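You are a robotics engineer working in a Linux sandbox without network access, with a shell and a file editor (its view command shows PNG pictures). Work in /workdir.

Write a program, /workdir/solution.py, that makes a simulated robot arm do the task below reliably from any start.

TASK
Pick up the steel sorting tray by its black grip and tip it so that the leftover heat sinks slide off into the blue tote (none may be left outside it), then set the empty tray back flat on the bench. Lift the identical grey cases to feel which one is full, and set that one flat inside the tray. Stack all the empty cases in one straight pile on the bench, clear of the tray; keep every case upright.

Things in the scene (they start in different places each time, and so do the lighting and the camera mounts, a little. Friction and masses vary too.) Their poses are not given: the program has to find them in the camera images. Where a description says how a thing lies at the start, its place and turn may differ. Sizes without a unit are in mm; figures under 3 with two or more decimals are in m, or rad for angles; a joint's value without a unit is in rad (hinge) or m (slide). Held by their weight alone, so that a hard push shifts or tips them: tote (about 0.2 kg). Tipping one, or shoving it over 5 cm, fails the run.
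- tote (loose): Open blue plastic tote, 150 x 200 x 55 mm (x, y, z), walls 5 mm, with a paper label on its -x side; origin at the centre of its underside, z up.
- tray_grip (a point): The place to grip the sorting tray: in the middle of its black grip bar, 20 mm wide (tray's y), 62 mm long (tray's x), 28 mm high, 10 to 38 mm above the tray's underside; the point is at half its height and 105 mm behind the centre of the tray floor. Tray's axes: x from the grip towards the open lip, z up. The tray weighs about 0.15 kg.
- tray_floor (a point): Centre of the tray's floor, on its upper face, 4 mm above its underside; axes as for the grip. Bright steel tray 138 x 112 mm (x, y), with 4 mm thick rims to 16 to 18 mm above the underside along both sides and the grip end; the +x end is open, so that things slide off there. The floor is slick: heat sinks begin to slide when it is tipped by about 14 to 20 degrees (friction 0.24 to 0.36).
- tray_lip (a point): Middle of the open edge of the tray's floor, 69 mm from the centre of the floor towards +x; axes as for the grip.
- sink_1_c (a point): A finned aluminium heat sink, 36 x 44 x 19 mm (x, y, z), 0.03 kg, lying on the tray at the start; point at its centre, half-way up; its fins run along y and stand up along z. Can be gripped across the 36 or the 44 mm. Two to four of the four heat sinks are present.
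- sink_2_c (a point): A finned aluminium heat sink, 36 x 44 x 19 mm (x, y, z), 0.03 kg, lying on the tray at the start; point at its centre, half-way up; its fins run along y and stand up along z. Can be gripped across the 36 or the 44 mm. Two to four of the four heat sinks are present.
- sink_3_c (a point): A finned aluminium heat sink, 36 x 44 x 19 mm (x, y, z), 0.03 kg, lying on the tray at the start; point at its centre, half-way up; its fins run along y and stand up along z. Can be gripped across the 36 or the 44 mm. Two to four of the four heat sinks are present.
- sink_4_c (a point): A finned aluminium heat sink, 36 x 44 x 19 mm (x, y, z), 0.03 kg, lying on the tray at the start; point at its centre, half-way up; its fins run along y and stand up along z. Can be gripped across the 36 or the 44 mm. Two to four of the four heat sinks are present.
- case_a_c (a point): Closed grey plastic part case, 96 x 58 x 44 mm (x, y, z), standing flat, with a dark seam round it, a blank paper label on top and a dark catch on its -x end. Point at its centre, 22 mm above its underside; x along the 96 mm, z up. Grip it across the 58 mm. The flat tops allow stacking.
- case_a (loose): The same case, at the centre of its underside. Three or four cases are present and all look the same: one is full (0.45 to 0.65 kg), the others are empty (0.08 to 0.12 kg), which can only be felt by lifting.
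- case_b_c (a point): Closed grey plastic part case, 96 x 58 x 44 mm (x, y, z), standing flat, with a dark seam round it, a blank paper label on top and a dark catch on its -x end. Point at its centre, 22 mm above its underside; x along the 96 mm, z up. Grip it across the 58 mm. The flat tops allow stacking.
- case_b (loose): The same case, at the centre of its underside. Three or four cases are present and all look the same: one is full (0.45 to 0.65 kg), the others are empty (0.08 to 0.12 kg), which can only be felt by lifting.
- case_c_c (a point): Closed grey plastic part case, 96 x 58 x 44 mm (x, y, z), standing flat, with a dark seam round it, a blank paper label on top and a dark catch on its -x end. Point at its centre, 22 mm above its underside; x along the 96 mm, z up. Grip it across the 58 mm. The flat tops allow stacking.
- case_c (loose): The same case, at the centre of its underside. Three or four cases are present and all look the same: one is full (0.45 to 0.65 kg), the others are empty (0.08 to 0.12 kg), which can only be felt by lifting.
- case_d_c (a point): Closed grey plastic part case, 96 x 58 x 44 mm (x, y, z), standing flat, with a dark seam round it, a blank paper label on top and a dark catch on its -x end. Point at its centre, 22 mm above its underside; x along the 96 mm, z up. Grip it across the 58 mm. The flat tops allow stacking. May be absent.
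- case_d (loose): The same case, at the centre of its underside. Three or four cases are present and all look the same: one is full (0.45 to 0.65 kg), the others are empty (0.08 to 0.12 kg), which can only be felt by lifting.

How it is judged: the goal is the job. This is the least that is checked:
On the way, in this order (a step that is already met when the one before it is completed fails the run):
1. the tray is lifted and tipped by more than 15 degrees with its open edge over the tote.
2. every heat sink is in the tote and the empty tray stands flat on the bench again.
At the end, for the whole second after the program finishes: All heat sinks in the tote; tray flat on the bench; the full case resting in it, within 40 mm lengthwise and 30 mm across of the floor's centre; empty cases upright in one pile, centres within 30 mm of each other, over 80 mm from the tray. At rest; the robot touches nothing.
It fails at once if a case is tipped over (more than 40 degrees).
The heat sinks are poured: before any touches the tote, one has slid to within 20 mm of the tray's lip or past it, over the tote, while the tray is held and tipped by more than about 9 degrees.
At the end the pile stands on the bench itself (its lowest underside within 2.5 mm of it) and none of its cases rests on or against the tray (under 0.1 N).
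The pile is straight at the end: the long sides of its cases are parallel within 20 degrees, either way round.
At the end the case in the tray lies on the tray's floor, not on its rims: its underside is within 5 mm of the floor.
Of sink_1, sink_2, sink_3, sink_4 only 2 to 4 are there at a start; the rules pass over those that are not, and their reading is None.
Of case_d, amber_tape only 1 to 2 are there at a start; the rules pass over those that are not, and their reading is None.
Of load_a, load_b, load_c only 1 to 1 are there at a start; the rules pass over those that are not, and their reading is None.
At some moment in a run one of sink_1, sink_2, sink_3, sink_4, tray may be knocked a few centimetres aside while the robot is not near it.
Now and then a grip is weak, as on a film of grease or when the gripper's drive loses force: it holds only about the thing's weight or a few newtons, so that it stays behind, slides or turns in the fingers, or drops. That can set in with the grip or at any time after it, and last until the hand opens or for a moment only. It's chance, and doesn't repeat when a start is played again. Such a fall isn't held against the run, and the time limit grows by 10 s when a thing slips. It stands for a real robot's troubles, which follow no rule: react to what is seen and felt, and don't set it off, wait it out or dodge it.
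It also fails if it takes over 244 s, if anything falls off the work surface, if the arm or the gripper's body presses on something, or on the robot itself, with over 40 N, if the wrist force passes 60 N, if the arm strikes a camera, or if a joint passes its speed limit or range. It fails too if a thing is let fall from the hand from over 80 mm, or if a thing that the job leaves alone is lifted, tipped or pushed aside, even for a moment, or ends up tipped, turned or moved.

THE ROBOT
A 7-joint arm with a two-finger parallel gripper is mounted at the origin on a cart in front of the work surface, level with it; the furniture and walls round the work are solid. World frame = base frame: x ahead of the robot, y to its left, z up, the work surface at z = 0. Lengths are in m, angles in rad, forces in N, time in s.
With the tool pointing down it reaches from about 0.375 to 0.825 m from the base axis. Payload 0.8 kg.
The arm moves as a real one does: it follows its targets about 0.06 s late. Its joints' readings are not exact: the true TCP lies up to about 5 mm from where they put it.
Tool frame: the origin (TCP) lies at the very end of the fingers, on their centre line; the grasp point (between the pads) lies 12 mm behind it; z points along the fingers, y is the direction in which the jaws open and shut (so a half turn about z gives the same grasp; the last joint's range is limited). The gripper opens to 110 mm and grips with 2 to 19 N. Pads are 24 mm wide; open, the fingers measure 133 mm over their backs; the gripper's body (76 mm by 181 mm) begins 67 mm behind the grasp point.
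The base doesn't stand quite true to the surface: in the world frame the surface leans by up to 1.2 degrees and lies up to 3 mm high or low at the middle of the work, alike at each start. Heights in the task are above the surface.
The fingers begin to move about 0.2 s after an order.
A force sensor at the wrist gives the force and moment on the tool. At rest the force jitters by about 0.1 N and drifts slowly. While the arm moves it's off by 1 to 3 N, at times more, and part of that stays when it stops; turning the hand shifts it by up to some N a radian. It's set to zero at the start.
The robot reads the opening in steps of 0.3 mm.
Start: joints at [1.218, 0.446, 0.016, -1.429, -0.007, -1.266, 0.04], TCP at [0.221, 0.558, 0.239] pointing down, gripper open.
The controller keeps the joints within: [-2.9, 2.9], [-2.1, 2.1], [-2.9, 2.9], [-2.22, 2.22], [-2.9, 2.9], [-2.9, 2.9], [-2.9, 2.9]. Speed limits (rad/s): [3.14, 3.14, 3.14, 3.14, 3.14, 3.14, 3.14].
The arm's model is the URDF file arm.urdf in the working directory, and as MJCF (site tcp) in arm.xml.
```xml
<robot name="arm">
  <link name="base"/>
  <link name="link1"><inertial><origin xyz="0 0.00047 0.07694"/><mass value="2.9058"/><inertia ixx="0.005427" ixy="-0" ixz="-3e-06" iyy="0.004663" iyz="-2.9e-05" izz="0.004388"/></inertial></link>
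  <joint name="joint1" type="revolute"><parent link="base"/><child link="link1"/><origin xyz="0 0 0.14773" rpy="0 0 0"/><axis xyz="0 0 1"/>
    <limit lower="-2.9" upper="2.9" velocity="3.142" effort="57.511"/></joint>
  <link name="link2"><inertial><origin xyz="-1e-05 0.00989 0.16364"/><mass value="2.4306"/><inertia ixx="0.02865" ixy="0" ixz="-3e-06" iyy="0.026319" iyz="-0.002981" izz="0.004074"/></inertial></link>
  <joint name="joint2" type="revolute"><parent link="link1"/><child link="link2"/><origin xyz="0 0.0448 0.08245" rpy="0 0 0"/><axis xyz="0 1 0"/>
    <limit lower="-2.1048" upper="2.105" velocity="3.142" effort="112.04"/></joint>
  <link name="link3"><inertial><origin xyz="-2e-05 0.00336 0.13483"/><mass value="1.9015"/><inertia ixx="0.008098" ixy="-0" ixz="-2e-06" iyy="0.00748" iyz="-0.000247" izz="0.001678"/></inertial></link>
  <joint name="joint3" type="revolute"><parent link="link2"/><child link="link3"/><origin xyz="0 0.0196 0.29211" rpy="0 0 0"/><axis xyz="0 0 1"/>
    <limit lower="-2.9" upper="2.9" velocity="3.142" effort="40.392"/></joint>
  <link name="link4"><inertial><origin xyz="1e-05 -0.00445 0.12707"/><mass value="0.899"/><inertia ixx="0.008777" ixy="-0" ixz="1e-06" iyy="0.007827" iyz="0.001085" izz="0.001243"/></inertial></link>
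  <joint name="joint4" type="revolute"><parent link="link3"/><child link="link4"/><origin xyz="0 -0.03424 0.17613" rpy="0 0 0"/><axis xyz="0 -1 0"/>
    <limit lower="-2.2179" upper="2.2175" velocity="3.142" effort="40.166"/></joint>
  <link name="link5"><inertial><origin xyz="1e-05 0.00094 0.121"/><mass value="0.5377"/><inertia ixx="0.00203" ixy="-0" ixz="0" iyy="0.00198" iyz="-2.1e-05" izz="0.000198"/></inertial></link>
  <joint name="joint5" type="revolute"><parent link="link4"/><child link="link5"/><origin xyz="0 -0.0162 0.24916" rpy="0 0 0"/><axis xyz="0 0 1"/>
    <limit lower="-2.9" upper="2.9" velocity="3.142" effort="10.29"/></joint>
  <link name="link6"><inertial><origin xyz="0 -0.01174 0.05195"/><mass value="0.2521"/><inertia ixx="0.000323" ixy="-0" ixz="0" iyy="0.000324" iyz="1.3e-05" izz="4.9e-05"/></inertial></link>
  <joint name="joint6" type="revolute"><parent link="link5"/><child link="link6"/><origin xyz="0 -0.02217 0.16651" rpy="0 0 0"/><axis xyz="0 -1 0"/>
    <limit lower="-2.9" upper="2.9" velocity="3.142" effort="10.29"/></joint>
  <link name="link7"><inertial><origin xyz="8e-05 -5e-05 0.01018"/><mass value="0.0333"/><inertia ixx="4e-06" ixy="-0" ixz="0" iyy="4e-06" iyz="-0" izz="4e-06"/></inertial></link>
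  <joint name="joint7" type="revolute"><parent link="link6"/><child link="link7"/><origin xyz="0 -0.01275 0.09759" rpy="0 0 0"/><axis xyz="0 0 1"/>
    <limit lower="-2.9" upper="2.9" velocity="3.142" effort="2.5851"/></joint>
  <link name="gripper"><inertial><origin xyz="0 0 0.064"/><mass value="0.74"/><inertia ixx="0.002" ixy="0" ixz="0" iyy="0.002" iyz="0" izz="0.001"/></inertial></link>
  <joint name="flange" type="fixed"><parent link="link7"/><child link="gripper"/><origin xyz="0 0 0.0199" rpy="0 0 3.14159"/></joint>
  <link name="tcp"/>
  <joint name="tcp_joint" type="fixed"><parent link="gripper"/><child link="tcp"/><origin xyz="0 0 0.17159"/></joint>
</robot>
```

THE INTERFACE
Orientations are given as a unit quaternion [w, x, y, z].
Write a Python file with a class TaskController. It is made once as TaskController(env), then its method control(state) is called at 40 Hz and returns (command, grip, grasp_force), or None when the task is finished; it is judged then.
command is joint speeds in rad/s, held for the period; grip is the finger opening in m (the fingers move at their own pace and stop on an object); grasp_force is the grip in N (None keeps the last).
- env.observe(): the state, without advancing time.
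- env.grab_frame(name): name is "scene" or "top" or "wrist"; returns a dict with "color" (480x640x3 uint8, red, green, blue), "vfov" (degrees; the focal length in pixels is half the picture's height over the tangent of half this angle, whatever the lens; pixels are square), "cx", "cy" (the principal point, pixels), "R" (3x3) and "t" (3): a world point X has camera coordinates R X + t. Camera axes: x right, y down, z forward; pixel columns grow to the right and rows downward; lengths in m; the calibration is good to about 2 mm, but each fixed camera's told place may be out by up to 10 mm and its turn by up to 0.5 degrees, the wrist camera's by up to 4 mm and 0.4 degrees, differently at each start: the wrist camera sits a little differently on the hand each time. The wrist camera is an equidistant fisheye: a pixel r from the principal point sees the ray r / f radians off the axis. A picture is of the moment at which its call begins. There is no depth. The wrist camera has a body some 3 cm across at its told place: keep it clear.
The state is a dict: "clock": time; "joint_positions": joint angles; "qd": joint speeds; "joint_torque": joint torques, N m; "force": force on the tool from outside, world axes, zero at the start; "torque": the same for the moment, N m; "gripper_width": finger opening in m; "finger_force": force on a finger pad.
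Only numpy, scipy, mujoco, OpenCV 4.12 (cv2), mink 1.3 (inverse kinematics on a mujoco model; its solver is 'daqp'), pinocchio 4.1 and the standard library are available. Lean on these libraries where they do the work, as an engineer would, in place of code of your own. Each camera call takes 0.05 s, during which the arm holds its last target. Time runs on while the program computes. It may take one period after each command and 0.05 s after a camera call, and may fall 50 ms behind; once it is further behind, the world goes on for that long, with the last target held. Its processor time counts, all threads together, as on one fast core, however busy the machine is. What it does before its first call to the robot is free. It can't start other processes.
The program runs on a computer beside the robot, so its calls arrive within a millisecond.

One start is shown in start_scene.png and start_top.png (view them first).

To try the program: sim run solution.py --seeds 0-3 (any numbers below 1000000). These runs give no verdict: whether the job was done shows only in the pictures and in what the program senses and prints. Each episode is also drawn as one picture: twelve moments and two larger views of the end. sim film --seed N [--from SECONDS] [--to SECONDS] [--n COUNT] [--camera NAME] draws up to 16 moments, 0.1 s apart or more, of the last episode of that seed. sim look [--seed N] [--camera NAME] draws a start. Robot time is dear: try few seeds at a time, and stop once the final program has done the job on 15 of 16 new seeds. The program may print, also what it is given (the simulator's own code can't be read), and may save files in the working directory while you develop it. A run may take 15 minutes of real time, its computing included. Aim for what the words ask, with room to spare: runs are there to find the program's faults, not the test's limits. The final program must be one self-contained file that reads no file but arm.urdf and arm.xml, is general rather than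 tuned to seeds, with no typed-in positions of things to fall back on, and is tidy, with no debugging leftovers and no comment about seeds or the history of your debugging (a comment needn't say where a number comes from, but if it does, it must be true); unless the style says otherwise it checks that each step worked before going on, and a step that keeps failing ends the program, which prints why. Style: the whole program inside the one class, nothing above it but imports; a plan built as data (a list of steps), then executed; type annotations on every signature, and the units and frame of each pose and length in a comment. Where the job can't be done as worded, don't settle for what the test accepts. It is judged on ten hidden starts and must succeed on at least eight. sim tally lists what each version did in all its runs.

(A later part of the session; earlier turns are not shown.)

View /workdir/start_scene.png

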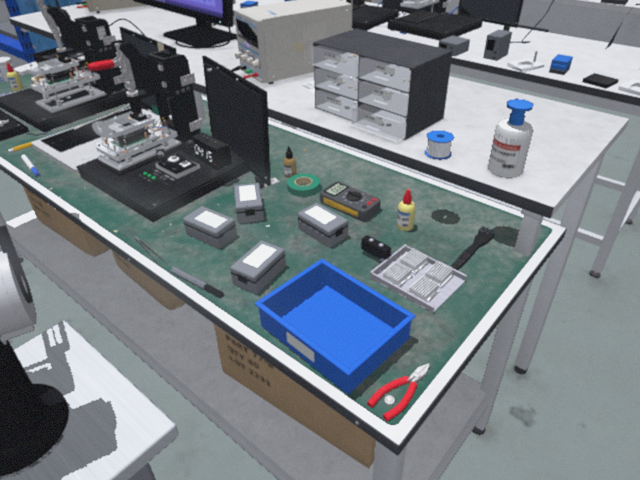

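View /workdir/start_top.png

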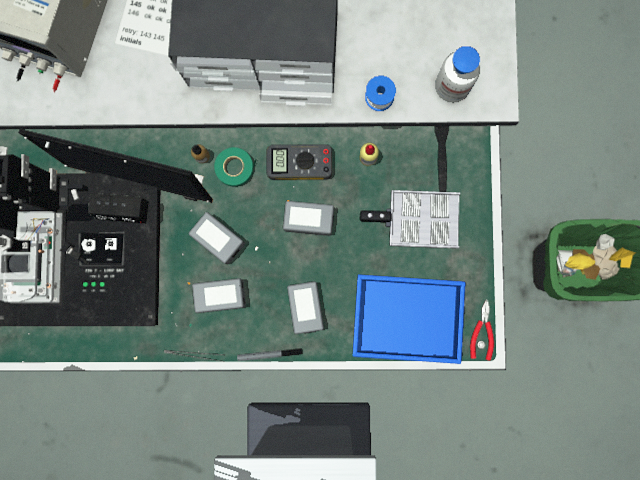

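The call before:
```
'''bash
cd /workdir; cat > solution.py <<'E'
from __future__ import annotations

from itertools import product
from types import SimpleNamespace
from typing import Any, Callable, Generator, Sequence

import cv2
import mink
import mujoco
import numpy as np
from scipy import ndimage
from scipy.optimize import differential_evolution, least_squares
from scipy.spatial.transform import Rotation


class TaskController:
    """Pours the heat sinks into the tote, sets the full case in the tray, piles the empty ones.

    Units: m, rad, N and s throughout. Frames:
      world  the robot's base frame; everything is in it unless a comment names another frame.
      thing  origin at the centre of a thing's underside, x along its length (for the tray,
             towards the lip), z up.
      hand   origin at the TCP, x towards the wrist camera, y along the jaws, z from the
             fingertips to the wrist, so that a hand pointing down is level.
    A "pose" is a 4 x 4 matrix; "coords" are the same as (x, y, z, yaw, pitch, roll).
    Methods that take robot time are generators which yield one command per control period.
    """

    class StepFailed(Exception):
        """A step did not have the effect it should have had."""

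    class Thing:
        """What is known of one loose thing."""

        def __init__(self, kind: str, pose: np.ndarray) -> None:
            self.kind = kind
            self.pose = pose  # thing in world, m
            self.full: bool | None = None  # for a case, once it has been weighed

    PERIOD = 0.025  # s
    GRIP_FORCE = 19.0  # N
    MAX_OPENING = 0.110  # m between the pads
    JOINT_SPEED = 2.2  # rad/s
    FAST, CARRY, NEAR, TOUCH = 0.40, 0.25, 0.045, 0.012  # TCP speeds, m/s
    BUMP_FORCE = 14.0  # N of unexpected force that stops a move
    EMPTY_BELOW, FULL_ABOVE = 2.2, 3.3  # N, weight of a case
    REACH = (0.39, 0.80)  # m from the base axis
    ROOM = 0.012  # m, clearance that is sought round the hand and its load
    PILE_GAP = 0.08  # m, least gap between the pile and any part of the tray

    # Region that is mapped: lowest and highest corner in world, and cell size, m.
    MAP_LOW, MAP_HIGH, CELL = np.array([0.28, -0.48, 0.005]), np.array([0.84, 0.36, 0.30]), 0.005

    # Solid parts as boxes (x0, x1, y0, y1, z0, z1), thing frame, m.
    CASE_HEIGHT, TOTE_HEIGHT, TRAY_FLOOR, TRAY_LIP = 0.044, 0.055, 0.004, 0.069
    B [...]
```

                     [(0.0, 0.036, 0.0), (np.pi, 0.036, 0.0),
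                      (np.pi / 2, 0.044, 0.1), (-np.pi / 2, 0.044, 0.1)]),
        }[thing.kind]
        pose = self._levelled(thing.pose) if self._tilt(thing.pose) < 0.07 else thing.pose
        grasps = []
        for (turn, width, cost), shift, lean, play in product(sides, shifts, leans, (0.028, 0.016)):
            hand = (pose @ self._pose(x, 0.0, z, turn) @ self._pose(shift, pitch=lean)
                    @ self._pose(z=-0.012))
            opening = min(width + play, self.MAX_OPENING)
            cost += (self._hand_crowding(hand, opening, thing) + 50 * abs(shift) + 2.5 * abs(lean)
                     - 40 * play + 0.2 * abs(self._twist(hand)))
            grasps.append(SimpleNamespace(hand=hand, opening=opening, width=width, cost=cost))
        return sorted(grasps, key=lambda grasp: grasp.cost)

    def _pick(self, thing: Thing) -> Generator:
        """Grips a thing, lifts it a little, weighs it and checks that it came along."""
        grasp = next((grasp for grasp in self._grasps(thing) if self._reachable(grasp.hand)), None)
        self._require(grasp is not None, f"the {thing.kind} is out of reach")
        self.opening = grasp.opening
        yield from self._travel(self._raised(grasp.hand, 0.045))
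        yield from self._move(grasp.hand, self.NEAR)
        unloaded = yield from self._feel()
        yield from self._jaws(0.0)
        self.held, self.held_width = thing, self.state["gripper_width"]
        self.in_hand, self.load = np.linalg.inv(grasp.hand) @ thing.pose, 0.0
        if abs(self.held_width - grasp.width) > (0.02 if thing.kind == "sink" else 0.006):
            yield from self._release()
            raise self.StepFailed(f"the fingers did not close on the {thing.kind} as planned")
        yield from self._move(self._raised(grasp.hand, 0.018), self.NEAR)
        self.load = unloaded - (yield from self._feel())
        if thing.kind != "sink":
            self._require(self._check_hold() < 0.011, f"the {thing.kind} slipped as it was lifted")

    def _check_hold(self) -> float:
        """Measures the held thing's pose in the hand; returns how far any corner has sunk, m."""
        hand, kind = self._hand(), self.held.kind
        expected = hand @ self.in_hand
        pivot = (np.linalg.inv(self.in_hand) @ [0.0, 0.0, 0.012, 1.0])[:3]  # thing frame, m
        views = [self._view("wrist")]
        pose, support = self._fit(kind, expected, views, self.DOUBT_HELD, pivot)
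        self._require(support > 0.3, f"the {kind} is not seen in the hand")
        self.in_hand = np.linalg.inv(hand) @ pose
        corners = self._surface(self.BOXES[kind], 1.0)
        return float((self._apply(expected, corners) - self._apply(pose, corners))[:, 2].max())

    def _grip_lost(self) -> bool:
        return self.held is not None and self.state["gripper_width"] < 0.5 * self.held_width

    def _hand_for(self, place: np.ndarray) -> np.ndarray:
        """Hand pose that puts the held thing at `place`, both in world, m."""
        return place @ np.linalg.inv(self.in_hand)

    def _best_way_round(self, place: np.ndarray) -> np.ndarray:
        """`place` (world, m) or its half turn, whichever suits the hand better."""
        def cost(pose: np.ndarray) -> float:
            hand = self._hand_for(pose)
            return (self._hand_crowding(hand) + 100 * (not self._reachable(hand))
                    + 0.5 * abs(self._twist(hand) - self._twist(self._hand())))
        return min((place, place @ self._pose(yaw=np.pi)), key=cost)

    def _carry(self, pose: np.ndarray) -> Generator:
        """Brings the held thing to rest at `pose` (world, m)."""
        yield from self._travel(self._hand_for(pose))
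        yield from self._wait(0.25)

    def _deliver(self, place: np.ndarray) -> Generator:
        """Carries the held case to `place` (world, m), either way round, and sets it down."""
        place = self._best_way_round(place)
        yield from self._carry(self._raised(place, 0.02))
        yield from self._set_down(place)

    def _set_down(self, place: np.ndarray) -> Generator:
        """Lowers the held thing on to `place` (world, m) and lets go once that bears it."""
        self._check_hold()
        yield from self._move(self._hand_for(self._raised(place, 0.008)), self.NEAR)
        touched = yield from self._touch_down(0.022)
        self._require(touched, f"nothing bears the {self.held.kind} where it should stand")
        yield from self._release()

    def _put_aside(self) -> Generator:
        """Sets the held case or sink on the nearest free piece of bench."""
        thing, pose = self.held, self._hand() @ self.in_hand
        site = min(self._places_near(pose, 0.12, (0.0,)), key=lambda place: (
            self._crowding(thing, place, 0.010) + self._hand_crowding(self._hand_for(place)) / 4
            + 20 * self._apart(place, pose)))
        if self._apart(site, pose) > 0.005 or pose[2, 3] > site[2, 3] + 0.03:
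            yield from self._carry(self._raised(site, 0.03))
        yield from self._touch_down(0.045)
        yield from self._release()

    def _touch_down(self, depth: float) -> Generator:
        """Lowers the hand by up to `depth` (m); returns whether its load came to rest."""
        hanging = yield from self._feel()
        borne = hanging + max(self.load, 0.0) + 2.5  # N, world z
        return (yield from self._move(self._raised(self._hand(), -depth), self.TOUCH,
                                      until=lambda: self.state["force"][2] > borne))

    def _release(self) -> Generator:
        """Opens the fingers a little and draws them up clear of the thing."""
        thing, self.held = self.held, None
        thing.pose = self._hand() @ self.in_hand
        yield from self._jaws(min(self.held_width + 0.014, self.MAX_OPENING))
        yield from self._move(self._raised(self._hand(), 0.045), self.CARRY)

    # ------------------------------------------------------------------ clearance

    def _map_clutter(self, views: list[SimpleNamespace], things: list[Thing]) -> None:
        """Counts a cell as solid unless some view sees the bench or a loose thing through it."""
        axes = [np.arange(low, high, self.CELL) for low, high in zip(self.MAP_LOW, self.MAP_HIGH)]
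        cells = np.stack(np.meshgrid(*axes, indexing="ij"), axis=-1)  # world, m
        solid = np.ones(cells.shape[:3], bool)
        for view in views:
            clear = self._bench_mask(view) | self._silhouettes(view, things, 0.006)
            clear = ndimage.binary_closing(clear, iterations=2).astype(np.uint8)
            solid[solid] = self._sample(view, clear, cells[solid]) == 0
        self.clutter_distance = ndimage.distance_transform_edt(~solid, self.CELL) - self.CELL / 2

    def _distance_to(self, thing: Thing, points: np.ndarray) -> np.ndarray:
        """Signed distance (m) from world points to a thing."""
        local = self._apply(np.linalg.inv(thing.pose), points)
        distances = []
        for box in self.BOXES[thing.kind]:
            beyond = np.maximum(box[0::2] - local, local - box[1::2])
            distances.append(np.linalg.norm(np.maximum(beyond, 0.0), axis=-1)
                             + np.minimum(beyond.max(axis=-1), 0.0))
        return np.min(distances, axis=0)

    def _shortfall(self, points: np.ndarray, room: float, ignore: Thing | None) -> float:
        """Cost, about 1 per mm, of world points (m) having less than `room` (m) round them."""
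        distance = np.full(len(points), room)
        if self.clutter_distance.size:
            cells = ((points - self.MAP_LOW) / self.CELL).T
            cells[2] = np.maximum(cells[2], 0.0)
            distance = ndimage.map_coordinates(self.clutter_distance, cells, order=1, cval=room)
        for thing in (self.tray, self.tote, *self.cases, *self.strays):
            near = points[:, 2] < thing.pose[2, 3] + 0.07 + room
            if thing is not ignore and thing is not self.held and near.any():
                distance[near] = np.minimum(distance[near], self._distance_to(thing, points[near]))
        lack = np.maximum(room - distance, 0.0)
        return float(1000 * (lack.max() + 10 * lack.mean()))

    def _crowding(self, thing: Thing, pose: np.ndarray, room: float) -> float:
        """Shortfall of `room` (m) round a thing if it stood at `pose` (world, m)."""
        return self._shortfall(self._apply(pose, self._surface(self.BOXES[thing.kind])), room, thing)

    def _hand_crowding(self, hand: np.ndarray, opening: float | None = None,
                       ignore: Thing | None = None) -> float:
        """Shortfall of room round the hand at a pose (world, m) with an opening (m)."""
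        boxes = self._hand_boxes(opening or self.state["gripper_width"])
        return self._shortfall(self._apply(hand, self._surface(boxes)), self.ROOM, ignore)

    @staticmethod
    def _hand_boxes(opening: float) -> list[tuple[float, ...]]:
        """Fingers, body, camera and wrist as boxes in the hand frame, m."""
        pad = round(opening / 2, 3)
        return [(-0.012, 0.012, pad, pad + 0.012, 0.0, 0.079),
                (-0.012, 0.012, -pad - 0.012, -pad, 0.0, 0.079),
                (-0.038, 0.038, -0.091, 0.091, 0.079, 0.165),
                (0.060, 0.100, -0.039, 0.001, 0.131, 0.171),
                (-0.035, 0.035, -0.035, 0.035, 0.165, 0.260)]

    @staticmethod
    def _surface(boxes: Sequence[tuple[float, ...]], spacing: float = 0.012) -> np.ndarray:
        """Points at most `spacing` (m) apart on the faces of boxes, in the boxes' frame."""
        return np.vstack([TaskController._box_surface(box, spacing) for box in boxes])

    @staticmethod
    @cache
    def _box_surface(box: tuple[float, ...], spacing: float) -> np.ndarray:
        axes = [np.linspace(low, high, int(np.ceil((high - low) / spacing)) + 1)
                for low, high in zip(box[0::2], box[1::2])]
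        points = np.array(list(product(*axes)))
        return points[((points == box[0::2]) | (points == box[1::2])).any(axis=1)]

    # ------------------------------------------------------------------ motion

    def _travel(self, goal: np.ndarray) -> Generator:
        """Takes the hand to `goal` (world, m): up, across by a low and clear way, and down."""
        start, end = self._coords(self._hand()), self._coords(goal)
        start[3], end[3] = self._heading(self._hand()), self._heading(goal)
        body = self._surface(self._hand_boxes(max(self.opening, self.state["gripper_width"])), 0.02)
        if self.held is not None:
            load = self._apply(self.in_hand, self._surface(self.BOXES[self.held.kind]))
            body = np.vstack([body, load])
        # Extra heights and sideways detours of the midpoint, world, m.
        options = product((0.0, 0.02, 0.045, 0.09, 0.16),
                          ((0.0, 0.0), (-0.05, 0.0), (0.05, 0.0), (0.0, -0.05), (0.0, 0.05),
                           (-0.08, -0.08)))
        best_cost, best_route = np.inf, []
        for effort, rise, detour in sorted((40 * rise + 20 * np.hypot(*detour), rise, detour)
                                           for rise, detour in options):
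            if effort >= best_cost:
                break
            route = np.array([start, (start + end) / 2, end])
            route[:, 2] = max(start[2], end[2]) + rise
            route[1, :2] += detour
            inside = self.REACH[0] / np.hypot(*route[1, :2])
            route[1, :2] *= max(inside, 1.0)
            path = np.vstack([np.linspace(*route[:2], 9), np.linspace(*route[1:], 9)[1:]])
            swept = self._apply(self._poses(path), body).reshape(-1, 3)
            cost = effort + self._shortfall(swept, self.ROOM, None)
            if cost < best_cost:
                best_cost, best_route = cost, route if any(detour) or inside > 1 else route[::2]
        for coords in (*best_route, end):
            yield from self._move(self._pose(*coords), self.CARRY if self.held else self.FAST)

    def _park(self) -> Generator:
        """Swings the arm out of the top camera's view of the mapped region."""
        yield from self._travel(self._pose(0.25, -0.40, 0.22, -1.0))  # hand in world, m and rad
        yield from self._wait(0.15)

    def _move(self, goal: np.ndarray, speed: float,
              until: Callable[[], bool] | None = None) -> Generator:
        """Moves the hand straight to `goal` (world, m); returns whether `until` stopped it."""
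        origin = self._hand(self.joints)
        start, end = self._coords(origin), self._coords(goal)
        start[3], end[3] = self._heading(origin), self._heading(goal)
        # A turn counts as the arc it sweeps at a radius of 0.2 m.
        length = max(np.linalg.norm((end - start)[:3]), 0.2 * np.linalg.norm((end - start)[3:]))
        acceleration = 0.6 if self.held else 1.0  # m/s^2
        force = np.array(self.state["force"])
        done, pace = 0.0, 0.0  # m, m/s
        while length - done > 1e-4:
            pace = min(speed, pace + acceleration * self.PERIOD,
                       np.sqrt(1.6 * acceleration * (length - done)))
            advance = min(pace * self.PERIOD, length - done)
            target = self._pose(*(start + (end - start) * (done + advance) / length))
            change = self._solve(target, self.joints, 2) - self.joints
            excess = max(1.0, np.abs(change).max() / (self.JOINT_SPEED * self.PERIOD))
            done += advance / min(excess, 5.0)
            yield self._command(change / excess)

            felt = self.state["force"]
            bumped = min(np.linalg.norm(felt - force), np.linalg.norm(felt) + 5) > self.BUMP_FORCE
            arrived = until is not None and until()
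            if arrived or bumped:
                yield from self._halt()
                self._require(arrived, "the hand met something unexpected")
                return True
            if self._grip_lost():
                self.held.pose = self._hand() @ self.in_hand
                raise self.StepFailed(f"the {self.held.kind} slipped out of the fingers")
        yield self._command(np.zeros(7))
        return False

    def _halt(self) -> Generator:
        """Takes the target back to where the arm is, so that it stops pressing."""
        lead = self.joints - self.state["joint_positions"]
        for _ in range(3):
            yield self._command(-0.25 * lead)

    def _command(self, change: np.ndarray) -> tuple[np.ndarray, float, float]:
        """The command that moves the joint targets by `change` (rad) in one period."""
        self.joints = self.joints + change
        return change / self.PERIOD, self.opening, self.GRIP_FORCE

    def _wait(self, seconds: float) -> Generator:
        for _ in range(round(seconds / self.PERIOD)):
            yield self._command(np.zeros(7))

    def _feel(self) -> Generator:
        """Lets the arm settle and returns the mean force along world z, N."""
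        readings = []
        for command in self._wait(0.45):
            yield command
            readings.append(self.state["force"][2])
        return float(np.mean(readings[-8:]))

    def _jaws(self, opening: float) -> Generator:
        """Orders an opening (m) and waits until the fingers have stopped."""
        self.opening = opening
        yield from self._wait(0.3)
        for _ in range(15):
            width = self.state["gripper_width"]
            yield from self._wait(0.15)
            if abs(self.state["gripper_width"] - width) < 0.0005:
                break

    def _solve(self, hand: np.ndarray, joints: np.ndarray, iterations: int) -> np.ndarray:
        """Joint angles (rad), starting from `joints`, for a hand pose (world, m)."""
        self.arm.update(joints)
        self.reach_task.set_target(mink.SE3.from_matrix(hand @ np.diag([1.0, -1.0, -1.0, 1.0])))
        for _ in range(iterations):
            change = mink.solve_ik(self.arm, [self.reach_task, self.posture_task], 1.0, "daqp",
                                   damping=2e-4, limits=self.limits)
            self.arm.integrate_inplace(change, 1.0)
        return self.arm.q.copy()

    def _reachable(self, hand: np.ndarray) -> bool:
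        """Whether the arm can get from where it is to a hand pose (world, m)."""
        start, end = self._coords(self._hand()), self._coords(hand)
        start[3], end[3] = self._heading(self._hand()), self._heading(hand)
        joints = self.joints
        for pose in self._poses(np.linspace(start, end, 10)):
            joints = self._solve(pose, joints, 3)
        return abs(self._twist(hand)) < 2.6 and np.abs(self._hand(joints) - hand).max() < 0.002

    def _hand(self, joints: np.ndarray | None = None) -> np.ndarray:
        """Hand pose (world, m) at the given joint angles (rad), or else at the measured ones."""
        self.arm.update(self.state["joint_positions"] if joints is None else joints)
        tool = self.arm.get_transform_frame_to_world("tcp", "site").as_matrix()
        return tool @ np.diag([1.0, -1.0, -1.0, 1.0])

    @staticmethod
    def _twist(hand: np.ndarray) -> float:
        """Yaw (rad) of a hand pose in world, counted from the direction away from the base."""
        return float(np.angle(complex(*hand[:2, 0]) / complex(*hand[:2, 3])))

    def _heading(self, hand: np.ndarray) -> float:
        """World yaw (rad) of a hand pose, unwrapped so as to keep the last joint in range."""
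        return float(np.arctan2(hand[1, 3], hand[0, 3])) + self._twist(hand)

    # ------------------------------------------------------------------ looking from above

    def _overview(self) -> Generator:
        """Parks the arm and finds the tote, a moved tray, a mislaid case and stray sinks."""
        yield from self._park()
        top = self._view("top")
        self.tote.pose = self._raised(self._spot_tote(top), self._bench_height())
        if not any(case.full for case in self.cases):
            seen = self._spot_tray(top)
            if np.abs(seen - self.tray.pose)[:2].dot([0.1, 0, 0, 1]).max() > 0.012:
                self.tray.pose = seen
                yield from self._locate(self.tray)
        else:
            pose, support = self._fit("tray", self.tray.pose, [top], self.DOUBT_KNOCKED)
            if support > 0.4 and self._apart(pose, self.tray.pose) > 0.008:
                self.tray.pose = pose
        if self.mislaid is not None:
            case = self.mislaid
            others = [other.pose for other in self.cases if other is not case]
            seen = self._spot_cases(top)
            new = [pose for pose in seen if all(self._apart(pose, at) > 0.02 for at in others)]
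            case.pose = min(new or [self._levelled(case.pose)],
                            key=lambda pose: self._apart(pose, case.pose))
            yield from self._locate(case)
            self.mislaid = None
        self.strays = self._spot_strays(top)

    def _spot_cases(self, top: SimpleNamespace, base: float = 0.0) -> list[np.ndarray]:
        """Rough world poses (m) of the cases, supposing their undersides are at z = `base`."""
        return self._match("case", top, top.shade, base, self.CASE_HEIGHT, 4, 0.75)

    def _spot_tray(self, top: SimpleNamespace) -> np.ndarray:
        """Rough world pose (m) of the tray."""
        poses = self._match("tray", top, top.shade, 0.0, 0.018, 1, 0.5)
        self._require(bool(poses), "the tray is not seen")
        return poses[0]

    def _spot_tote(self, top: SimpleNamespace) -> np.ndarray:
        """World pose (m) of the tote, from the outline of its rim."""
        pitch = 0.002  # m per cell
        grid = self._grid(self.MAP_LOW, self.MAP_HIGH, self.TOTE_HEIGHT, pitch)
        outlines, _ = cv2.findContours(self._sample(top, self._blue_mask(top), grid),
                                       cv2.RETR_EXTERNAL, cv2.CHAIN_APPROX_SIMPLE)
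        outlines = [line for line in outlines if cv2.arcLength(line, True) * pitch > 0.3]
        self._require(bool(outlines), "the tote is not seen")
        centre, sides, angle = cv2.minAreaRect(np.vstack(outlines)[..., ::-1].copy())
        yaw = np.radians(angle if sides[0] > sides[1] else angle - 90)
        return self._pose(*(self.MAP_LOW[:2] + pitch * np.array(centre)), 0.0, yaw)

    def _spot_strays(self, view: SimpleNamespace) -> list[Thing]:
        """Heat sinks on the bench: grey patches that no known thing accounts for."""
        things = [thing for thing in (self.tray, self.tote, *self.cases) if thing is not self.held]
        grey = ~self._bench_mask(view) & (cv2.blur(view.colour[..., 0], (3, 3)) > 65)
        grey &= ~self._silhouettes(view, things, 0.003)
        if view.fisheye:
            grey &= self._silhouettes(view, self.strays, 0.015)
        else:
            grey &= self.bare_bench & ~self._arm_silhouette(view)
        poses = self._match("sink", view, grey.astype(np.float32), self._bench_height(), 0.015, 4, 0.4)
        return [self.Thing("sink", pose) for pose in poses]

    def _match(self, kind: str, view: SimpleNamespace, image: np.ndarray, base: float,
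               height: float, count: int, least: float) -> list[np.ndarray]:
        """World poses at z = `base` whose pattern, `height` above that (m), matches the image."""
        pitch = 0.0025  # m per cell
        grid = self._grid(self.MAP_LOW, self.MAP_HIGH, base + height, pitch)
        plan = self._sample(view, image, grid)
        if not plan.any():
            return []
        radius = max(np.hypot(box[0], box[2]) for box, _ in self.PATTERNS[kind])
        radius = pitch * np.ceil(radius / pitch)
        patch = self._grid((-radius, -radius), (radius + pitch / 2,) * 2, 0.0, pitch)
        yaws = np.radians(np.arange(0, 180 if kind == "sink" else 360, 5))
        scores = []
        for yaw in yaws:
            x, y, _ = np.moveaxis(self._apply(self._pose(yaw=-yaw), patch), -1, 0)
            pattern = np.full(x.shape, np.nan, np.float32)
            for (x0, x1, y0, y1), brightness in self.PATTERNS[kind]:
                pattern[(x0 <= x) & (x <= x1) & (y0 <= y) & (y <= y1)] = brightness
            scores.append(self._likeness(kind, plan, pattern))
        score, turn = np.max(scores, axis=0), np.argmax(scores, axis=0)
        poses = []
        while len(poses) < count and score.max() > least:
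            cell = np.unravel_index(score.argmax(), score.shape)
            poses.append(self._pose(*grid[cell][:2], base, yaws[turn[cell]]))
            taken = self._distance_to(self.Thing(kind, poses[-1]), grid)
            score[taken < 0.7 * self.BOXES[kind][0][3]] = 0.0
        return poses

    @staticmethod
    def _likeness(kind: str, plan: np.ndarray, pattern: np.ndarray) -> np.ndarray:
        """How well a pattern (NaN where it says nothing) matches at each cell; 1 is best."""
        if kind == "sink":
            inside, around = np.float32(pattern == 1), np.float32(pattern == 0)
            return cv2.filter2D(plan, -1, inside / inside.sum() - 0.5 * around / around.sum())
        window = np.float32(np.isfinite(pattern) / np.isfinite(pattern).sum())
        kernel = np.nan_to_num((pattern - np.nanmean(pattern)) / np.nanstd(pattern)) * window
        variance = cv2.filter2D(plan * plan, -1, window) - cv2.filter2D(plan, -1, window) ** 2
        return cv2.filter2D(plan, -1, kernel) / np.sqrt(np.maximum(variance, 0.01))

    @staticmethod
    def _bench_mask(view: SimpleNamespace) -> np.ndarray:
        """Pixels that show the green mat, lit or shaded."""
        red, green, blue = cv2.split(cv2.GaussianBlur(np.float32(view.colour), (0, 0), 1.0))
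        return (green - (red + blue) / 2 > 0.02 * green + 3) & (green > red) & (red < 150) & (
            green > 0.9 * blue)

    @staticmethod
    def _blue_mask(view: SimpleNamespace) -> np.ndarray:
        red, green, blue = cv2.split(np.float32(view.colour))
        return np.uint8((blue > 1.6 * red + 10) & (blue > 1.2 * green))

    def _silhouettes(self, view: SimpleNamespace, things: list[Thing], margin: float) -> np.ndarray:
        """Pixels covered by things, each grown by `margin` (m)."""
        return self._paint(view, [(thing.pose, box) for thing in things
                                  for box in self.BOXES[thing.kind]], margin)

    def _arm_silhouette(self, view: SimpleNamespace) -> np.ndarray:
        """Pixels of a fixed camera covered by the hand, its load and the forearm."""
        hand = self._hand()
        parts = [(hand, box) for box in self._hand_boxes(self.MAX_OPENING)]
        if self.held is not None:
            parts += [(hand @ self.in_hand, box) for box in self.BOXES[self.held.kind]]
        for link, length in (("link4", 0.25), ("link5", 0.20), ("link6", 0.12)):  # m along its z
            parts.append((self.arm.get_transform_frame_to_world(link, "body").as_matrix(),
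                          (-0.045, 0.045, -0.055, 0.045, -0.03, length)))
        return self._paint(view, parts, 0.01)

    def _paint(self, view: SimpleNamespace, parts: list[tuple[np.ndarray, tuple[float, ...]]],
               margin: float) -> np.ndarray:
        """Pixels covered by (pose in world, box) pairs, each box grown by `margin` (m)."""
        mask = np.zeros(view.shade.shape, np.uint8)
        for pose, box in parts:
            corners = np.array(list(product(*(np.reshape(box, (3, 2)) + [-margin, margin]))))
            pixels = self._project(view, self._apply(pose, corners))
            cv2.fillConvexPoly(mask, cv2.convexHull(np.int32(pixels.round())), 1)
        return mask > 0

    # ------------------------------------------------------------------ measuring from close by

    def _viewpoint(self, pose: np.ndarray, aside: float) -> np.ndarray:
        """Hand pose that shows `pose` to the wrist camera, moved `aside`; all in world, m."""
        x, y, z = pose[:3, 3]
        distance = np.clip(np.hypot(x, y) - 0.055, self.REACH[0] + 0.01, self.REACH[1])
        return self._pose(yaw=np.arctan2(y, x)) @ self._pose(distance, aside, 0.13 + max(z, 0.0))

    def _locate(self, thing: Thing) -> Generator:
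        """Measures the pose of a case or the tray from two wrist views, which it returns."""
        middle = thing.pose @ self._pose(x=-0.03 if thing is self.tray else 0.0)
        stations = sorted((self._viewpoint(middle, aside) for aside in (-0.015, 0.055)),
                          key=lambda station: self._apart(station, self._hand()))
        self.opening = self.MAX_OPENING
        views = []
        for station in stations:
            yield from self._travel(station)
            views.append((yield from self._wrist_view()))
        guess = self._levelled(thing.pose)
        searches = [(guess, self.DOUBT_FLAT), (guess, self.DOUBT_KNOCKED + self.DOUBT_FLAT / 2),
                    *[(self._raised(guess, 0.02), self.DOUBT_FALLEN * s) for s in (0.7, 1.0, 1.3)]]
        best, best_support = guess, 0.0
        for start, doubt in searches:
            pose, support = self._fit(thing.kind, start, views, doubt)
            if support > best_support:
                best, best_support = pose, support
            if support > 0.75:
                break
        if best_support < 0.5 and thing.kind == "case":
            self.mislaid = thing
        self._require(best_support >= 0.5, f"the {thing.kind} is not where it was expected")
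        thing.pose = best
        return views

    def _align_wrist_camera(self, case: Thing) -> Generator:
        """Turns the hand above a case and shifts the camera until all views of it agree."""
        x, y = case.pose[:2, 3]
        views = []
        for twist in (1.3, 0.0, -1.3):  # rad
            yield from self._move(self._pose(x - 0.02, y, 0.18, np.arctan2(y, x) + twist), self.FAST)
            views.append((yield from self._wrist_view()))
        fits = [self._fit("case", case.pose, [view], self.DOUBT_FLAT) for view in views]
        self._require(min(support for _, support in fits) > 0.5, "a case is not seen from close by")
        # Each view measures the true centre plus the camera's shift turned into the world.
        design = np.vstack([np.hstack([np.eye(2), (view.R.T @ views[1].R)[:2, :2]]) for view in views])
        measured = np.concatenate([self._apply(pose, np.array([0.0, 0.0, self.CASE_HEIGHT]))[:2]
                                   for pose, _ in fits])
        shift = views[1].R[:, :2] @ np.linalg.lstsq(design, measured)[0][2:]  # camera frame, m
        self._require(np.linalg.norm(shift) < 0.012, "the wrist views disagree")
        self.camera_shift["wrist"] += shift
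        for view in views:
            view.t += shift
        case.pose, _ = self._fit("case", fits[1][0], views, self.DOUBT_FLAT / 2)
        self.tote.pose[2, 3] = case.pose[2, 3]

    def _edge_model(self, kind: str) -> tuple[np.ndarray, np.ndarray]:
        """Points on edges seen from above, and unit vectors to their dark side; thing frame, m."""
        def outline(box: Sequence[float], heights: Sequence[float | None],
                    sign: float) -> list[tuple[float, ...]]:
            x0, x1, y0, y1 = box[:4]
            xs, ys = (np.linspace(a + 0.004, b - 0.004, round((b - a) / 0.008))
                      for a, b in ((x0, x1), (y0, y1)))
            sides = (([x0], ys, -1, 0), ([x1], ys, 1, 0), (xs, [y0], 0, -1), (xs, [y1], 0, 1))
            return [(x, y, z, sign * nx, sign * ny, 0.0)
                    for (at_x, at_y, nx, ny), z in zip(sides, heights) if z is not None
                    for x, y in product(at_x, at_y)]

        if kind == "case":
            rounded = (-0.047, 0.047, -0.028, 0.028)
            rows = (outline(self.LABEL, [self.CASE_HEIGHT] * 4, 1)
                    + outline(rounded, [self.CASE_HEIGHT - 0.001] * 4, 1))
        else:
            floor, grip = self.BOXES["tray"]
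            rows = (outline(floor, (0.018, self.TRAY_FLOOR, 0.016, 0.016), 1)
                    + outline(grip, (None, None, 0.036, 0.036), -1))
            rows += [(x + 0.0043 * np.cos(a), 0.0043 * np.sin(a), 0.0385, np.cos(a), np.sin(a), 0.0)
                     for x, a in product(self.RIVETS, np.arange(6) * np.pi / 3)]
        return np.array(rows)[:, :3], np.array(rows)[:, 3:]

    def _fit(self, kind: str, guess: np.ndarray, views: list[SimpleNamespace], doubt: np.ndarray,
             pivot: np.ndarray | None = None) -> tuple[np.ndarray, float]:
        """World pose (m) near `guess` that best fits a thing's edges, and the share found.

        The search covers +-`doubt`, turning about `pivot` (thing frame, m).
        """
        points, normals = self.edges[kind]
        centre = self._pose(*(points.mean(axis=0) if pivot is None else pivot))
        probes = points + np.array([-0.004, -0.0015, 0.004, 0.0015])[:, None, None] * normals

        def poses(offsets: np.ndarray) -> np.ndarray:
            return guess @ centre @ self._poses(offsets) @ np.linalg.inv(centre)

        def misfit(offsets: np.ndarray) -> np.ndarray:
            where = self._apply(poses(offsets.T), probes.reshape(-1, 3))
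            shades = np.array([self._sample(view, view.shade, where) for view in views])
            bright, dark = np.split(shades, 2, axis=-1)
            contrast = np.clip(bright - dark, -0.25, 0.25) * (np.minimum(bright, dark) > 0)
            return -contrast.mean(axis=(0, 2))

        search = differential_evolution(misfit, list(zip(-doubt, doubt)), x0=np.zeros(6), popsize=14,
                                        maxiter=40, recombination=0.8, seed=0, polish=False,
                                        vectorized=True, updating="deferred")
        starts = [poses(search.x)]
        if kind == "case":  # The same label also fits a case that points the other way.
            starts.append(starts[0] @ self._pose(x=sum(self.LABEL[:2]), yaw=np.pi))
        return max((self._refine(kind, start, views, doubt) for start in starts),
                   key=lambda fit: fit[1])

    def _refine(self, kind: str, pose: np.ndarray, views: list[SimpleNamespace],
                doubt: np.ndarray) -> tuple[np.ndarray, float]:
        """Pulls a nearly right pose (world, m) on to the nearest edges in the views."""
        points, normals = self.edges[kind]
        across = np.linspace(-0.004, 0.004, 41)  # m from the model's edge
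        support = 0.0
        for _ in range(3):
            lines = self._apply(pose, points[:, None] + across[:, None] * normals[:, None])
            found = []
            for view in views:
                shades = self._sample(view, view.shade, lines)
                fall = -ndimage.gaussian_filter1d(shades, 2.5, order=1, mode="nearest")
                valid = (fall.max(axis=1) > 0.008) & (shades.min(axis=1) > 0)
                pixels = self._project(view, lines[valid])
                along = self._apply(pose, (points + 0.001 * np.cross(normals, [0, 0, 1]))[valid])
                square = (self._project(view, along) - pixels[:, 20])[:, ::-1] * [1, -1]
                found.append((view, valid, pixels[np.arange(valid.sum()), fall[valid].argmax(axis=1)],
                              square / np.linalg.norm(square, axis=1, keepdims=True)))

            def residuals(offset: np.ndarray) -> np.ndarray:
                where = self._apply(pose @ self._poses(offset), points)
                return np.concatenate([((self._project(view, where[valid]) - edge) * square).sum(axis=1)
                                       for view, valid, edge, square in found] + [offset / doubt])

            result = least_squares(residuals, np.zeros(6), loss="cauchy", f_scale=0.7, x_scale=doubt,
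                                   bounds=(-doubt, doubt), max_nfev=8)
            pose = pose @ self._poses(result.x)
            support = (np.abs(result.fun[:-6]) < 1.3).sum() / (len(points) * len(views))
        return pose, float(support)

    # ------------------------------------------------------------------ cameras and geometry

    def _view(self, name: str) -> SimpleNamespace:
        """A picture with its calibration: world X has camera coordinates R X + t (m)."""
        frame = self.env.grab_frame(name)
        colour = np.asarray(frame["color"])
        # Red sets grey things off from the mat and the tote; its logarithm evens out shadows.
        shade = np.log(colour[..., 0].astype(np.float32) + 15)
        return SimpleNamespace(
            colour=colour, shade=cv2.GaussianBlur(shade, (0, 0), 0.7), fisheye=name == "wrist",
            R=np.array(frame["R"]), t=np.array(frame["t"]) + self.camera_shift[name],
            focal=len(colour) / 2 / np.tan(np.radians(frame["vfov"]) / 2),
            centre=np.array([frame["cx"], frame["cy"]]))

    def _wrist_view(self) -> Generator:
        """Lets the arm settle and returns a wrist view."""
        yield from self._wait(0.25)
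        return self._view("wrist")

    @staticmethod
    def _project(view: SimpleNamespace, points: np.ndarray) -> np.ndarray:
        """Pixels (column, row) of world points (m)."""
        local = points @ view.R.T + view.t
        if view.fisheye:
            radius = np.sqrt(local[..., 0] ** 2 + local[..., 1] ** 2) + 1e-9
            scale = np.arctan2(radius, local[..., 2]) / radius
        else:
            scale = 1 / local[..., 2]
        return local[..., :2] * (view.focal * scale)[..., None] + view.centre

    def _sample(self, view: SimpleNamespace, image: np.ndarray, points: np.ndarray) -> np.ndarray:
        """Values of one of the view's images at world points (m); 0 outside the picture."""
        pixels = np.moveaxis(self._project(view, points)[..., ::-1], -1, 0)
        return ndimage.map_coordinates(image, pixels, order=1)

    @staticmethod
    def _grid(low: Sequence[float], high: Sequence[float], z: float, pitch: float) -> np.ndarray:
        """Points (m) on a level plane between two corners, rows along x, in the corners' frame."""
        x, y = np.meshgrid(np.arange(low[0], high[0], pitch), np.arange(low[1], high[1], pitch),
                           indexing="ij")
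        return np.dstack([x, y, np.full_like(x, z)])

    @staticmethod
    def _poses(coords: np.ndarray) -> np.ndarray:
        """Poses for one row of coords or for many."""
        poses = np.tile(np.eye(4), (*coords.shape[:-1], 1, 1))
        poses[..., :3, :3] = Rotation.from_euler("ZYX", coords[..., 3:]).as_matrix()
        poses[..., :3, 3] = coords[..., :3]
        return poses

    def _pose(self, x: float = 0.0, y: float = 0.0, z: float = 0.0, yaw: float = 0.0,
              pitch: float = 0.0, roll: float = 0.0) -> np.ndarray:
        return self._poses(np.array([x, y, z, yaw, pitch, roll]))

    @staticmethod
    def _coords(pose: np.ndarray) -> np.ndarray:
        return np.concatenate([pose[:3, 3], Rotation.from_matrix(pose[:3, :3]).as_euler("ZYX")])

    @staticmethod
    def _apply(pose: np.ndarray, points: np.ndarray) -> np.ndarray:
        """Points (m) moved from a pose's own frame to its parent's, for one pose or for many."""
        shift = pose[:3, 3] if pose.ndim == 2 else pose[:, None, :3, 3]
        return points @ np.swapaxes(pose[..., :3, :3], -1, -2) + shift

    def _raised(self, pose: np.ndarray, rise: float) -> np.ndarray:
        """A world pose moved up by `rise` (m)."""
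        return self._pose(z=rise) @ pose

    def _levelled(self, pose: np.ndarray) -> np.ndarray:
        return self._pose(*self._coords(pose)[:4])

    @staticmethod
    def _tilt(pose: np.ndarray) -> float:
        """Angle (rad) between a pose's z axis and its parent's."""
        return float(np.arccos(np.clip(pose[2, 2], -1.0, 1.0)))

    @staticmethod
    def _apart(first: np.ndarray, second: np.ndarray) -> float:
        """Horizontal distance (m) between two world poses."""
        return float(np.linalg.norm(first[:2, 3] - second[:2, 3]))
E
sed -i 's/^from itertools import product/from functools import cache\nfrom itertools import product/' solution.py
cat > devtail.py <<'E'

import pickle, time, traceback
np.set_printoptions(precision=4,suppress=True,linewidth=200)
Base=TaskController
class TaskController(Base):
    def __init__(s,env):
        super().__init__(env); s.L=dict(views=[],st=[],fits=[]); s.key=None; s.txt=[]; s.weak=None; s.npick={}
    def P(s,*a): s.txt.append(f"{s.state['clock']:6.1f} "+' '.join(str(x) for x in a))
    def _report(s,m): super()._report(m); s.P('##',m)
    def control(s,st):
        try: r=super().control(st)
        except Exception: traceback.print_exc(); print(traceback.format_exc()); r=None
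        s.L['st'].append((st,s.joints.copy()))
        if r is None or len(s.L['st'])%40==0: open(f'd/log_{s.key}.txt','w').write('\n'.join(s.txt)+'\n')
        if r is None:
            s.L['clut']=np.float16(s.clutter_distance); s.L['bare']=s.bare_bench
            pickle.dump(s.L,open(f'd/run_{s.key}.pkl','wb'))
        elif s.weak and s.weak[0]<=st['clock']<s.weak[1]:
            if s.opening>0: s.weak=None
            else: r=(r[0],s.weak[3],s.weak[2])
        return r
    def _view(s,n):
        v=super()._view(n)
        if s.key is None: s.key=int(abs(v.t[0])*1e7); print('key',s.key)
        v.i=len(s.L['views']); s.L['views'].append((s.state['clock'],n,{k:(x.copy() if k=='t' else x) for k,x in vars(v).items() if k!='shade'})); return v
    def _fit(s,k,g,vs,d,p=None):
        t=time.process_time(); r=super()._fit(k,g,vs,d,p)
        s.L['fits'].append((k,g,[v.i for v in vs],d,p,r))
        s.P('fit',len(s.L['fits'])-1,k,[v.i for v in vs],s._coords(r[0]),'sup %.2f'%r[1],'d',s._coords(np.linalg.inv(g)@r[0]),'%.2fs'%(time.process_time()-t)); return r
    def _fin_share(s,v):
        r=super()._fin_share(v); s.P('fins',round(r,2)); return r
    def _check_hold(s,*a):
        r=super()._check_hold(*a); s.P('hold',r,s._coords(s.in_hand),'load %.2f'%s.load,'w',s.state['gripper_width'],s.state['finger_force']); return r
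    def _spot_strays(s,v):
        r=super()._spot_strays(v); s.P('strays',v.i,[s._coords(x.pose)[:4] for x in r]); return r
    def _map_clutter(s,*a):
        super()._map_clutter(*a); s.P('shift',s.camera_shift)
    def _pick(s,t):
        g=s._grasps(t)[0] if VERB else None
        s.P('pick',t.kind,*([s._coords(np.linalg.inv(t.pose)@g.hand),g.opening,'cost %.1f'%g.cost] if g else []))
        yield from super()._pick(t)
    def _jaws(s,o):
        yield from super()._jaws(o)
        if o==0:
            n=s.npick['n']=s.npick.get('n',0)+1
            if n in WEAK: a,b,f,w=WEAK[n]; s.weak=(s.state['clock']+a,s.state['clock']+b,f,w); s.P('INJECT',s.weak)
    def _release(s):
        s.P('release',s.held.kind,s._coords(s._hand()@s.in_hand),s.state['force'])
        yield from super()._release()
E
cat > mk.sh <<'E'
#!/bin/bash
# usage: mk.sh seeds [weak-dict]
(cat solution.py; echo "WEAK=${2:-dict()}; VERB=1"; cat devtail.py) > dev.py
sim run dev.py --seeds $1
E
chmod +x mk.sh
cat > off.py <<'E'
import pickle,cv2,numpy as np,time,glob
from types import SimpleNamespace as NS
from solution import TaskController as T
np.set_printoptions(precision=4,suppress=True,linewidth=200)
class Env:
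    def grab_frame(s,n): return s.f
env=Env(); c=T(env)
def mk(f,n): env.f=f; return c._view(n)
def load(k):
    L=pickle.load(open(f'd/run_{k}.pkl','rb'));V=[]
    for t,n,d in L['views']:
        v=NS(**d);v.shade=cv2.GaussianBlur(np.log(v.colour[...,0].astype('f4')+15),(0,0),.7);v.time=t;V.append(v)
    return L,V
def sheet(ims,n,name='m.png',sc=1):
    ims=[cv2.resize(i,None,fx=sc,fy=sc,interpolation=cv2.INTER_AREA) for i in ims]
    ims=ims+[ims[0]*0]*(-len(ims)%n);cv2.imwrite(name,np.vstack([np.hstack(ims[i:i+n]) for i in range(0,len(ims),n)]))
def draw(v,kind,pose,im=None):
    im=v.colour[...,::-1].copy() if im is None else im
    for p in c._project(v,c._apply(pose,c.edges[kind][0])): cv2.circle(im,tuple(np.int32(p.round())),1,(0,0,255),-1)
    return im
E
cat > t.py <<'E'
from off import *
log,fr=pickle.load(open('d/probe_554151.pkl','rb'))
ims=[]
for i in range(1,13):
    f=dict(fr[0][1]['top']);f['color']=cv2.imread(f'pics/look_{i}.png')[...,::-1].copy();v=mk(f,'top')
    t=time.process_time();cs=c._spot_cases(v);tr=c._spot_tray(v);to=c._spot_tote(v);print(len(cs),c._coords(tr),c._coords(to),time.process_time()-t)
    im=v.colour[...,::-1].copy();im[c._bench_mask(v)]=(0,160,0)
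    for p in cs: draw(v,'case',p,im)
    draw(v,'tray',tr,im);ims.append(im[90:400,80:560])
    if i==1:
        W=[mk(F['wrist'],'wrist') for s,F in fr]
        for p in cs:
            for vs in ([2],[3],[4],[2,4]):
                t=time.process_time();r=c._fit('case',p,[W[k] for k in vs],c.DOUBT_FLAT);print(vs,c._coords(r[0]),r[1],time.process_time()-t)
        for vs in ([2],[5],[6],[7],[5,6]):
            r=c._fit('tray',tr,[W[k] for k in vs],c.DOUBT_FLAT);print(vs,c._coords(r[0]),r[1])
sheet(ims,4)
E
python t.py
```

View /workdir/m.png

```text
3 [ 0.6425 -0.1925  0.     -1.3963  0.      0.    ] [ 0.4356 -0.2298  0.      1.4464  0.      0.    ] 1.817572473
[2] [ 0.5891  0.0787 -0.0047  1.9644  0.0218  0.015 ] 1.0 0.058666354999999726
[3] [ 0.5926  0.0817 -0.0038  1.9701  0.0006  0.0065] 0.8870967741935484 0.060779847000000053
[4] [ 0.5908  0.0776 -0.0019  1.9764  0.0227 -0.0006] 0.8548387096774194 0.06543813100000007
[2, 4] [ 0.5889  0.0787 -0.0047  1.9679  0.0114  0.0184] 0.9193548387096774 0.09023870899999986
[2] [ 0.4476  0.1733  0.0006  0.2703 -0.0122  0.0142] 1.0 0.055540273000000084
[3] [ 0.4496  0.1774 -0.0038  0.2787  0.0025  0.0242] 0.8225806451612904 0.0657207599999996
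[4] [ 0.4481  0.1723  0.0012  0.2612 -0.0133  0.0307] 0.6935483870967742 0.07716280999999992
[2, 4] [ 0.4466  0.1734 -0.0002  0.2769  0.0012  0.0181] 0.782258064516129 0.08605278600000021
[2] [ 0.4352  0.0572  0.0013  3.115  -0.0046 -0.0034] 0.8225806451612904 0.06130364800000043
[3] [ 0.4408  0.0588  0.0037  3.1054  0.0356 -0.0096] 0.8064516129032258 0.06454918899999962
[4] [ 0.434   0.0562  0.001   3.1261 -0.0475  0.0023] 0.8387096774193549 0.059562016000000106
[2, 4] [ 0.4337  0.0572  0.0001  3.1171 -0.043  -0.0125] 0.782258064516129 0.08852708700000012
[2] [ 0.635  -0.1896 -0.0052 -1.3959  0.0039 -0.0102] 0.7777777777777778
[5] [ 0.637  -0.1884 -0.0057 -1.3999  0.0098  0.0038] 0.7888888888888889
[6] [ 0.6368 -0.1882 -0.0056 -1.398   0.0027 -0.0033] 0.7111111111111111
[7] [ 0.6366 -0.187  -0.0035 -1.4005 -0.0073 -0.0112] 0.7666666666666667
[5, 6] [ 0.6369 -0.1883 -0.0055 -1.3987  0.0062 -0.005 ] 0.75
4 [ 0.665  -0.14    0.     -1.3963  0.      0.    ] [ 0.4654 -0.1856  0.      1.4978  0.      0.    ] 1.659378566
4 [ 0.6475 -0.1425  0.     -1.8326  0.      0.    ] [ 0.4598 -0.2284  0.      1.5011  0.      0.    ] 1.6507773500000003
4 [ 0.6425 -0.145   0.      1.309   0.      0.    ] [ 0.4528 -0.2369  0.     -1.538   0.      0.    ] 1.6710685559999998
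4 [ 0.625  -0.1625  0.     -1.3963  0.      0.    ] [ 0.429  -0.1768  0.      1.5328  0.      0.    ] 1.726321509
4 [ 0.6625 -0.17    0.     -1.3963  0.      0.    ] [ 0.4615 -0.1907  0.     -1.5027  0.      0.    ] 1.7931264880000004
4 [ 0.63   -0.1325  0.     -1.7453  0.      0.    ] [ 0.458  -0.156   0.      1.5708  0.      0.    ] 1.6944365030000004
4 [ 0.645  -0.1125  0.     -1.309   0.      0.    ] [ 0.443  -0.1135  0.      1.5226  0.      0.    ] 1.6871753859999998
4 [ 0.62   -0.2475  0.     -1.7453  0.      0.    ] [ 0.4611 -0.1739  0.      1.5367  0.      0.    ] 1.7114061859999978
4 [ 0.635  -0.155   0.     -1.8326  0.      0.    ] [ 0.4557 -0.1931  0.      1.5254  0.      0.    ] 1.751690099000001
4 [ 0.66   -0.18    0.     -1.5708  0.      0.    ] [ 0.4712 -0.1636  0.     -1.5554  0.      0.    ] 1.750271025
4 [ 0.6275 -0.175   0.     -1.309   0.      0.    ] [ 0.4403 -0.2247  0.      1.4429  0.      0.    ] 1.8079152959999973
```

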